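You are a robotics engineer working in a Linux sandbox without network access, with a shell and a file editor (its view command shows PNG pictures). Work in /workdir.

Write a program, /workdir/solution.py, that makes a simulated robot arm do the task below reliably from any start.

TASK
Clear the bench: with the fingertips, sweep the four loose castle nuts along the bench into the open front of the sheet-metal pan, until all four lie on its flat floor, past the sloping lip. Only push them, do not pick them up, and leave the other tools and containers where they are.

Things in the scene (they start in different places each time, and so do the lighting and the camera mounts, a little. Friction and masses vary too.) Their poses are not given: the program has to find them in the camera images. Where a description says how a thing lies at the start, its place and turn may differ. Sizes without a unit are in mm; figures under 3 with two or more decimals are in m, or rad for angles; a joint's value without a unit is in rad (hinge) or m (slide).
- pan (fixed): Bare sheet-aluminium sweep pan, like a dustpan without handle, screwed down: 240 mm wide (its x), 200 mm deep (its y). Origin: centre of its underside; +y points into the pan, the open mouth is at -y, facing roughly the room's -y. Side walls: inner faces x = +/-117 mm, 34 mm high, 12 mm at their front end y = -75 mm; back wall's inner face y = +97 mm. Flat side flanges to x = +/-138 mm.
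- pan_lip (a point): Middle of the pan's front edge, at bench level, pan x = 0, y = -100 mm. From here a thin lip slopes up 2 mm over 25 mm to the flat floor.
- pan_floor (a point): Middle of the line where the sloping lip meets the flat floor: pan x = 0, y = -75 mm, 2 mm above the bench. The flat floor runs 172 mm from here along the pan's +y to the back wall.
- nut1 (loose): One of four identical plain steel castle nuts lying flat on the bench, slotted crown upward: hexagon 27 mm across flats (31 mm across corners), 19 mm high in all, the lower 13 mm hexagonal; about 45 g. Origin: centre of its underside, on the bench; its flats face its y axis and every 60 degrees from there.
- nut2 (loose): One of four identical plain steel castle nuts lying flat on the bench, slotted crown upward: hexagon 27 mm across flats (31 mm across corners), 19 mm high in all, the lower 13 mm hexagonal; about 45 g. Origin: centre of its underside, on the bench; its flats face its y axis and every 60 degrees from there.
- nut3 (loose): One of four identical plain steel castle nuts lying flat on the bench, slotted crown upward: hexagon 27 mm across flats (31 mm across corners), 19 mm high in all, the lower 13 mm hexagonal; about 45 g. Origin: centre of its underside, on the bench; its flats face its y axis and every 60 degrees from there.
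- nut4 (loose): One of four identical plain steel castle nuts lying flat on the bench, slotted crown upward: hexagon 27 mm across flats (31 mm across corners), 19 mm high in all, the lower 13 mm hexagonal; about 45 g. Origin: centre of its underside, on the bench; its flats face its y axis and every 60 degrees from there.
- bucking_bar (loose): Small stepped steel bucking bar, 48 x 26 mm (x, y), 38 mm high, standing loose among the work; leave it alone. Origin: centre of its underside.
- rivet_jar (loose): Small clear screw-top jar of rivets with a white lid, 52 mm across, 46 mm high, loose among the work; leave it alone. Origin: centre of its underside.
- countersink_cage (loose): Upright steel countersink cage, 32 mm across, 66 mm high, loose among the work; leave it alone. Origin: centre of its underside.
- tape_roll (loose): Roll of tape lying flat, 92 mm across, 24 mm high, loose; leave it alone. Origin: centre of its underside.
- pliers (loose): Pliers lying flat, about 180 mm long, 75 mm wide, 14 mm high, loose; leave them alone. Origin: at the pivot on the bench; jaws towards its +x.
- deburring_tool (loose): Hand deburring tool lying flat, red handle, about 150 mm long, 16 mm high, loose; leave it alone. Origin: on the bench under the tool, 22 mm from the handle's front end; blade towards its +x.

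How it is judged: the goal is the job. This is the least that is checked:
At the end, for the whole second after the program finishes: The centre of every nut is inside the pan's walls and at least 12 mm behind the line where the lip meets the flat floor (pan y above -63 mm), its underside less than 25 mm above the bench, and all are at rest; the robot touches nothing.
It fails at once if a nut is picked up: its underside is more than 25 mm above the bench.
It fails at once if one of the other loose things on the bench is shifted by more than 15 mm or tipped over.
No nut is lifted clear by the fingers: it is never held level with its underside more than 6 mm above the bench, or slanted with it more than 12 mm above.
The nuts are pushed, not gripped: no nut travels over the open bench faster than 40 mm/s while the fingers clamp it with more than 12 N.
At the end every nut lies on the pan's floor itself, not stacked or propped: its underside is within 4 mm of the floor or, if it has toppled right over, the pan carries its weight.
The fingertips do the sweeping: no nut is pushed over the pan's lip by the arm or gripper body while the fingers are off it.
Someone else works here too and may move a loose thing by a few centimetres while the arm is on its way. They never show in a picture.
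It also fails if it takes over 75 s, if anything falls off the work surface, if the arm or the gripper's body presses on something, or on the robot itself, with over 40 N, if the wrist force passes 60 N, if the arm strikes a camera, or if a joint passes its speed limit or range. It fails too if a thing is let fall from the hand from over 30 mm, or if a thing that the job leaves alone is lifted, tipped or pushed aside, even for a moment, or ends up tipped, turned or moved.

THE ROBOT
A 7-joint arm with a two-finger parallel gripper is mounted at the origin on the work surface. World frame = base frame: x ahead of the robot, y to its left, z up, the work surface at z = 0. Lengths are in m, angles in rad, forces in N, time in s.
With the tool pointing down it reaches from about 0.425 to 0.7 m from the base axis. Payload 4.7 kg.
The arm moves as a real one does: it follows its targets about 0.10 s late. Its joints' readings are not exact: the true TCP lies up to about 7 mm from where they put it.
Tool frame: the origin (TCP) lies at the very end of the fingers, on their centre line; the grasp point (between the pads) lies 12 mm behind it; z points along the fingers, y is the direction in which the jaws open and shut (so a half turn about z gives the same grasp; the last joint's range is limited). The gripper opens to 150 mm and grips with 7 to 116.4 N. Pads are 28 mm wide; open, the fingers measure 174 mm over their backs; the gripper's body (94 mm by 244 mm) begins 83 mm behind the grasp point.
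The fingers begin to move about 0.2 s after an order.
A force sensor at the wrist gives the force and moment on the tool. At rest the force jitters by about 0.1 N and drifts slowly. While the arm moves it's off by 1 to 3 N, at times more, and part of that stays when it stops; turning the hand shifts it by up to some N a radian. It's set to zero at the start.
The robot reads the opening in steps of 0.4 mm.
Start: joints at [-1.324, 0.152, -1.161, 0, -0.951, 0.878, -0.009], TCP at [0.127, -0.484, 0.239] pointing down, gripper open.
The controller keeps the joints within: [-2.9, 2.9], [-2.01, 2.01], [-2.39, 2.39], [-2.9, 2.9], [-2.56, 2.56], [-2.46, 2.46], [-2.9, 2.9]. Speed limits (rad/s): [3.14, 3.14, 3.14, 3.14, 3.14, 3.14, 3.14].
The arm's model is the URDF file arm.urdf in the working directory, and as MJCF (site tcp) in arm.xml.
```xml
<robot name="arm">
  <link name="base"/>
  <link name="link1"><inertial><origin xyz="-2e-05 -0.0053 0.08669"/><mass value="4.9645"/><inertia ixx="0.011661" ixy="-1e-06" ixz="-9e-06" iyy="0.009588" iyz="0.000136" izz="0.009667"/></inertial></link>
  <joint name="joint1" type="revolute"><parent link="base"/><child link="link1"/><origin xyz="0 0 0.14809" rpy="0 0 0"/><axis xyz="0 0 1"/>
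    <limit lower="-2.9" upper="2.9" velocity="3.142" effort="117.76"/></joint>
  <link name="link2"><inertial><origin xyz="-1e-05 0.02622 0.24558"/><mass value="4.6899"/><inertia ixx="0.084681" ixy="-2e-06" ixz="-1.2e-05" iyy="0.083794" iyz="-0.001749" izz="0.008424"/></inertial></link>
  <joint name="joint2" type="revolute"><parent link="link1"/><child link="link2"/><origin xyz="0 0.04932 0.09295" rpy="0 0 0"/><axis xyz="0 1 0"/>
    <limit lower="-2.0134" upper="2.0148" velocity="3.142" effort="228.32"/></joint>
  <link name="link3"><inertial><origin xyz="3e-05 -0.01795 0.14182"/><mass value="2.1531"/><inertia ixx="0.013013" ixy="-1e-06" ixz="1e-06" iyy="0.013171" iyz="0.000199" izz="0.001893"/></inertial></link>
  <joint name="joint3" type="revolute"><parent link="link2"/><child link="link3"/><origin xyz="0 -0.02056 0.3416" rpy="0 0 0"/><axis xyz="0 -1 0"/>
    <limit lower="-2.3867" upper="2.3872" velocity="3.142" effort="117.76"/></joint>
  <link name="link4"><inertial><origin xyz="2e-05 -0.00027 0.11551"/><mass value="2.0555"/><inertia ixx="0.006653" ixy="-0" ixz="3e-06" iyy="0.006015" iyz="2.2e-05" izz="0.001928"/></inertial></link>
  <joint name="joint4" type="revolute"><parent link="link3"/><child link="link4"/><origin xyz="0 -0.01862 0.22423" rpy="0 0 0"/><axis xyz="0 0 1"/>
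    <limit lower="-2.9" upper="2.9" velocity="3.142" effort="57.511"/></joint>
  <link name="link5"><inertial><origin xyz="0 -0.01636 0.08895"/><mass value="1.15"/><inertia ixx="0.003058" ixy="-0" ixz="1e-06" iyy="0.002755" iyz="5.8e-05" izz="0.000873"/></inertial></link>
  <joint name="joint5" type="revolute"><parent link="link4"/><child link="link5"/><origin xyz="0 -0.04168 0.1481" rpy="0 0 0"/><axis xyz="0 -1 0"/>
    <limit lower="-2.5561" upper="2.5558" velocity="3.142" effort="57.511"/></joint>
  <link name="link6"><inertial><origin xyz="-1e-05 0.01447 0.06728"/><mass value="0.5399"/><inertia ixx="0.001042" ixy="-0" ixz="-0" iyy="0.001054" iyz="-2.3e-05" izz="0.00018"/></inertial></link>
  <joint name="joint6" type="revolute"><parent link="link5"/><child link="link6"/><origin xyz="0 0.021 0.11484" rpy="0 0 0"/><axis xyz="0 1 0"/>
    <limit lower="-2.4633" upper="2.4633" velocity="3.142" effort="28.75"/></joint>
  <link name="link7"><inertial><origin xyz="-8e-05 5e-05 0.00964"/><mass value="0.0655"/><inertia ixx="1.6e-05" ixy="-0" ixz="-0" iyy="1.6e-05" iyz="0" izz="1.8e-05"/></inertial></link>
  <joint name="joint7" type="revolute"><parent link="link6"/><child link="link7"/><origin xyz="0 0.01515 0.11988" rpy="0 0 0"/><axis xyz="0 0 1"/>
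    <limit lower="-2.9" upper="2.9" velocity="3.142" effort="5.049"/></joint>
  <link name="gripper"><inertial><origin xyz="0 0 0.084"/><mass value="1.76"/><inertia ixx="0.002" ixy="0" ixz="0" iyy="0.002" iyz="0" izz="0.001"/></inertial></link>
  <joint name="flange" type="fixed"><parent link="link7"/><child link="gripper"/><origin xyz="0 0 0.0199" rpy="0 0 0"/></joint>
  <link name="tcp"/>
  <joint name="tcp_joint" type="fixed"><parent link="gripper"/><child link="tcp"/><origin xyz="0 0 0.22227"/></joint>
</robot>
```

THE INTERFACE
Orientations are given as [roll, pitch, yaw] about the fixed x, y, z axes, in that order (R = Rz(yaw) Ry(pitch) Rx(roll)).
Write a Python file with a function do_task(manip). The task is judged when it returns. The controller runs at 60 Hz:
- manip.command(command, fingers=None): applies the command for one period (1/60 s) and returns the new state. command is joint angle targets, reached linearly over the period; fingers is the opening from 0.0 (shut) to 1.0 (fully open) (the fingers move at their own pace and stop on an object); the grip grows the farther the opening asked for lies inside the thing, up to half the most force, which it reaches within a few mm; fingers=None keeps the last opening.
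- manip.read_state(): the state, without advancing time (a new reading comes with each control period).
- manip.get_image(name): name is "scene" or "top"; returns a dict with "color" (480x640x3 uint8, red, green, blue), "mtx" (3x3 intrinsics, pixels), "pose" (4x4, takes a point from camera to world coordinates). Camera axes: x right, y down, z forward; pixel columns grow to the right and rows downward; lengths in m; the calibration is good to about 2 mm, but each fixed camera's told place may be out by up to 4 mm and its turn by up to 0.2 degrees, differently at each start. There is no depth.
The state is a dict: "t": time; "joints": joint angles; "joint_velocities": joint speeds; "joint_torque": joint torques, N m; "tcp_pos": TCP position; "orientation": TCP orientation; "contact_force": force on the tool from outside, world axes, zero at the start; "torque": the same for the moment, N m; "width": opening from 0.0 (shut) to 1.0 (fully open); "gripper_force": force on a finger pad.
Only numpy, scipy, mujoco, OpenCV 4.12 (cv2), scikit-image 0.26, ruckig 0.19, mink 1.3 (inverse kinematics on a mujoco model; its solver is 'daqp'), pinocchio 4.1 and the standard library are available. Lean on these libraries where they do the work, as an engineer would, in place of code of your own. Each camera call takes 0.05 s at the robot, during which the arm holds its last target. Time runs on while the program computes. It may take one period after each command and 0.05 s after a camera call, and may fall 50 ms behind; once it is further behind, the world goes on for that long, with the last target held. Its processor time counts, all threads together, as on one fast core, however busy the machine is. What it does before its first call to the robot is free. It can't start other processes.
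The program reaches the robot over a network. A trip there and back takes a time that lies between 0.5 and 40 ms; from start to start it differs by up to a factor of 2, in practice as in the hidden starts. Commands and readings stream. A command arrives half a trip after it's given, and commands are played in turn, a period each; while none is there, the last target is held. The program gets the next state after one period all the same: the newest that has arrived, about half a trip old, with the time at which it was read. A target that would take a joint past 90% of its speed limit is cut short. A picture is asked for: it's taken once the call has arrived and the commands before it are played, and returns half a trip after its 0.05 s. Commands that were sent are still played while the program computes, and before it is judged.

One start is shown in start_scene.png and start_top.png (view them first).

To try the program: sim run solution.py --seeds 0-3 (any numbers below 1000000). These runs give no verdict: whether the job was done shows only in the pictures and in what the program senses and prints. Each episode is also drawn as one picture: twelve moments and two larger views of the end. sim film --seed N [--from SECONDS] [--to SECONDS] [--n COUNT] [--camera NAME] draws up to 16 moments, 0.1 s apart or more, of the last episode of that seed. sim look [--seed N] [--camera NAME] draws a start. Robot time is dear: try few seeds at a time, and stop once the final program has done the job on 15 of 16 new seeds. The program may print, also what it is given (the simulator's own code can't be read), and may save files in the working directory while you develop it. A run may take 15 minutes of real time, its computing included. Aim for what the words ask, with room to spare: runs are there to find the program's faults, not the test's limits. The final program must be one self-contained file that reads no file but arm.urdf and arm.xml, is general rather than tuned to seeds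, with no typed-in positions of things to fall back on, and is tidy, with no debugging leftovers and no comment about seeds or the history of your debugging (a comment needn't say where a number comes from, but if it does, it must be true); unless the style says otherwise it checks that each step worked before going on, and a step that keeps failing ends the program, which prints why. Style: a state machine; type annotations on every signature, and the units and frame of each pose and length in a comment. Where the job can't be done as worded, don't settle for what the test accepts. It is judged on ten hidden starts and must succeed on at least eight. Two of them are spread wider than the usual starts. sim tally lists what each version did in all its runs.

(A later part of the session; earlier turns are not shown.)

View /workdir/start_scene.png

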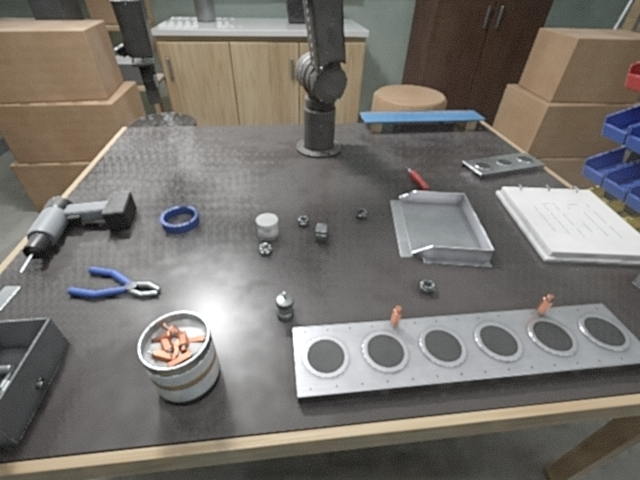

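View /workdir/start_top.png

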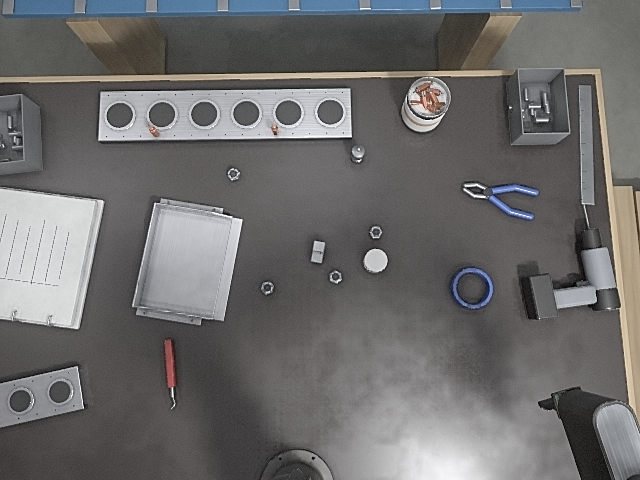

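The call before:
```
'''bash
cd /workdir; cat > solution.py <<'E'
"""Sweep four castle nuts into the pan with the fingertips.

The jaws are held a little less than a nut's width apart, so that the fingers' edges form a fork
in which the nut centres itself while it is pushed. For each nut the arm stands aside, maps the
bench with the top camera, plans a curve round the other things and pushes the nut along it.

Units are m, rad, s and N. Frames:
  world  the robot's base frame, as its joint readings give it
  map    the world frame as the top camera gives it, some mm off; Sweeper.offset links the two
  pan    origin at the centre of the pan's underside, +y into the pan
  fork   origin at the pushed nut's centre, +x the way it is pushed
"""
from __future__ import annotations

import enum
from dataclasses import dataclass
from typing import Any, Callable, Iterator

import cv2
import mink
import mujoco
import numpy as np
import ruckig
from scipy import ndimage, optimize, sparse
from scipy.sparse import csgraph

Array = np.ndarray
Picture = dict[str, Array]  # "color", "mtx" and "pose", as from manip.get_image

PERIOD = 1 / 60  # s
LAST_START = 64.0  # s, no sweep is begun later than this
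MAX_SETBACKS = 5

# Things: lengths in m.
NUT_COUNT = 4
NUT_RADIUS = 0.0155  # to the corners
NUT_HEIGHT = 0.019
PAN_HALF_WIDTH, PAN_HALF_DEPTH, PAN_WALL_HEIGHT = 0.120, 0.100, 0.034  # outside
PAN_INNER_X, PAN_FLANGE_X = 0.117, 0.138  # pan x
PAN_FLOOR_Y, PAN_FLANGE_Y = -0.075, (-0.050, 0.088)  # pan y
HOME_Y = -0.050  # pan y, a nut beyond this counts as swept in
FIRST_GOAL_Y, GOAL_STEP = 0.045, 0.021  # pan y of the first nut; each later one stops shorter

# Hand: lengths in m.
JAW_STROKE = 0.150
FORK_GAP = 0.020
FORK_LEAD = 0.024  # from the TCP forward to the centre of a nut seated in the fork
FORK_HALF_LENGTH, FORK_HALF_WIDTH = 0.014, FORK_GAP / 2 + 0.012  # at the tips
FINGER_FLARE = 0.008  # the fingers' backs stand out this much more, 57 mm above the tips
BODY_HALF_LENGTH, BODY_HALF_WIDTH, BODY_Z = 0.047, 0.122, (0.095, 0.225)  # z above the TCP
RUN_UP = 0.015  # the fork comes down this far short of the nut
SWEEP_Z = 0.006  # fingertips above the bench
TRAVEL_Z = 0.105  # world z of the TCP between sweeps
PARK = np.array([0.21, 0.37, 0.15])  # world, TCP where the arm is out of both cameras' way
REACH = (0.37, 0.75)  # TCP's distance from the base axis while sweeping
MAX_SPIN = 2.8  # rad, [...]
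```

View /workdir/m1.png

View /workdir/m2.png

```text
0 0.51 [0.82 0.82 0.81 0.81 0.86 0.81 0.75] 0.52 0.31 0.28 ['30mm/3.3s/2.0', '37mm/3.8s/1.3', '23mm/4.3s/1.9', '15mm/4.3s/2.4']
1 0.53 [0.84 0.82 0.82 0.8  0.86 0.74 0.7 ] 0.43 0.32 0.32 ['25mm/2.7s/1.5', '17mm/3.8s/2.1', '29mm/4.3s/1.5', '23mm/4.5s/2.1']
2 0.57 [0.85 0.83 0.81 0.79 0.87 0.75 0.77] 0.41 0.31 0.30 ['32mm/2.5s/1.4', '22mm/3.6s/1.9', '19mm/4.7s/1.9', '13mm/3.3s/1.8']
3 0.61 [0.83 0.81 0.81 0.79 0.89 0.76 0.8 ] 0.45 0.31 0.31 ['28mm/3.0s/1.3', '16mm/3.4s/2.5', '29mm/3.4s/1.7', '27mm/5.2s/2.2']
4 0.53 [0.83 0.83 0.82 0.76 0.85 0.77 0.8 ] 0.39 0.30 0.27 ['23mm/2.6s/2.1', '23mm/4.7s/2.6', '33mm/4.2s/1.2', '16mm/5.4s/2.0']
5 0.49 [0.83 0.81 0.8  0.78 0.85 0.77 0.82] 0.40 0.30 0.27 ['30mm/3.2s/1.9', '19mm/2.4s/1.3', '33mm/3.8s/1.8', '18mm/4.1s/1.6']
6 0.60 [0.83 0.83 0.82 0.79 0.88 0.82 0.43] 0.40 0.30 0.29 ['30mm/3.1s/1.8', '21mm/3.3s/1.4', '21mm/4.0s/1.8', '28mm/4.3s/2.0']
7 0.56 [0.85 0.83 0.83 0.83 0.9  0.74 0.79] 0.41 0.31 0.31 ['31mm/3.0s/2.0', '23mm/4.0s/2.3', '27mm/4.1s/1.9', '26mm/4.4s/2.0']
8 0.60 [0.87 0.86 0.85 0.85 0.89 0.81 0.68] 0.45 0.31 0.28 ['32mm/3.0s/1.3', '18mm/3.7s/2.0', '24mm/4.2s/1.9', '20mm/4.6s/2.2']
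9 0.49 [0.84 0.83 0.82 0.82 0.88 0.82 0.75] 0.44 0.29 0.33 ['22mm/3.0s/1.4', '39mm/3.6s/2.0', '23mm/3.7s/1.8', '33mm/4.1s/1.9']
10 0.47 [0.84 0.83 0.82 0.8  0.86 0.79 0.79] 0.47 0.33 0.32 ['27mm/2.9s/0.9', '24mm/3.1s/1.6', '24mm/4.5s/2.0', '22mm/4.4s/2.3']
11 0.52 [0.85 0.82 0.81 0.79 0.87 0.78 0.82] 0.45 0.31 0.27 ['26mm/2.3s/1.4', '24mm/3.0s/1.5', '25mm/5.1s/2.2', '23mm/5.0s/2.0']
12 0.66 [0.87 0.86 0.86 0.85 0.9  0.84 0.82] 0.42 0.29 0.30 ['38mm/3.1s/2.0', '25mm/3.2s/0.9', '29mm/4.5s/1.6', '22mm/5.3s/1.9']
13 0.61 [0.84 0.83 0.82 0.81 0.88 0.84 0.82] 0.46 0.30 0.30 ['28mm/2.3s/1.5', '46mm/2.4s/1.3', '17mm/4.2s/2.0', '20mm/4.5s/2.1']
14 0.62 [0.86 0.84 0.84 0.83 0.91 0.69 0.76] 0.45 0.30 0.29 ['22mm/2.8s/1.7', '33mm/3.2s/1.4', '20mm/4.5s/1.8', '19mm/5.3s/2.1']
15 0.56 [0.85 0.85 0.81 0.8  0.89 0.87 0.79] 0.44 0.31 0.29 ['49mm/3.4s/1.3', '30mm/4.2s/1.9', '27mm/5.3s/2.1', '23mm/5.0s/2.1']
16 0.52 [0.82 0.82 0.82 0.82 0.86 0.8  0.8 ] 0.46 0.33 0.32 ['32mm/3.0s/1.4', '51mm/3.6s/2.0', '25mm/3.9s/2.0', '24mm/5.7s/2.1']
17 0.50 [0.83 0.81 0.79 0.73 0.86 0.7  0.79] 0.41 0.31 0.29 ['32mm/2.5s/1.6', '25mm/3.1s/1.9', '17mm/3.6s/1.8', '16mm/5.5s/2.1']
18 0.54 [0.83 0.81 0.8  0.79 0.86 0.75 0.79] 0.40 0.30 0.35 ['19mm/3.1s/1.6', '26mm/3.8s/1.6', '19mm/4.9s/2.4', '14mm/5.1s/2.0']
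19 0.58 [0.82 0.82 0.81 0.77 0.86 0.81 0.81] 0.43 0.30 0.26 ['29mm/2.2s/1.1', '21mm/2.8s/2.3', '21mm/2.8s/2.0', '24mm/3.6s/2.3']
20 0.62 [0.84 0.83 0.82 0.81 0.86 0.79 0.81] 0.40 0.29 0.26 ['29mm/2.0s/1.9', '39mm/2.5s/1.7', '31mm/4.4s/1.7', '23mm/5.1s/1.9']
21 0.54 [0.83 0.81 0.81 0.74 0.88 0.81 0.7 ] 0.40 0.29 0.32 ['32mm/3.0s/1.4', '43mm/3.5s/1.9', '22mm/3.4s/1.5', '29mm/4.4s/1.9']
22 0.58 [0.86 0.85 0.82 0.81 0.89 0.82 0.83] 0.43 0.32 0.30 ['53mm/2.4s/1.4', '29mm/3.5s/1.9', '24mm/3.5s/1.7', '24mm/5.1s/2.0']
23 0.58 [0.85 0.83 0.82 0.76 0.89 0.85 0.81] 0.43 0.34 0.32 ['27mm/2.6s/2.1', '44mm/4.1s/1.8', '21mm/4.8s/2.0', '27mm/5.6s/2.0']
24 0.65 [0.86 0.84 0.83 0.78 0.88 0.79 0.81] 0.45 0.32 0.33 ['30mm/3.0s/1.4', '22mm/4.7s/2.1', '26mm/5.4s/2.1', '12mm/5.5s/2.3']
25 0.60 [0.85 0.83 0.82 0.81 0.89 0.75 0.76] 0.43 0.31 0.27 ['29mm/3.2s/1.5', '16mm/2.9s/1.8', '25mm/4.4s/2.3', '17mm/3.2s/1.8']
26 0.56 [0.83 0.82 0.81 0.8  0.9  0.79 0.81] 0.46 0.32 0.29 ['53mm/2.4s/1.4', '24mm/3.3s/2.1', '25mm/4.8s/1.8', '29mm/6.4s/2.0']
27 0.56 [0.86 0.85 0.84 0.83 0.9  0.79 0.82] 0.44 0.31 0.32 ['29mm/2.3s/1.5', '26mm/2.5s/1.4', '22mm/3.5s/2.0', '18mm/5.6s/2.2']
28 0.58 [0.85 0.84 0.84 0.82 0.9  0.75 0.75] 0.41 0.29 0.31 ['37mm/2.5s/0.9', '23mm/5.2s/2.4', '28mm/5.7s/2.3', '20mm/3.3s/1.9']
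29 0.60 [0.84 0.83 0.83 0.81 0.88 0.82 0.79] 0.41 0.30 0.31 ['28mm/2.8s/0.9', '23mm/3.9s/1.9', '20mm/2.9s/1.7', '26mm/4.7s/2.3']
```

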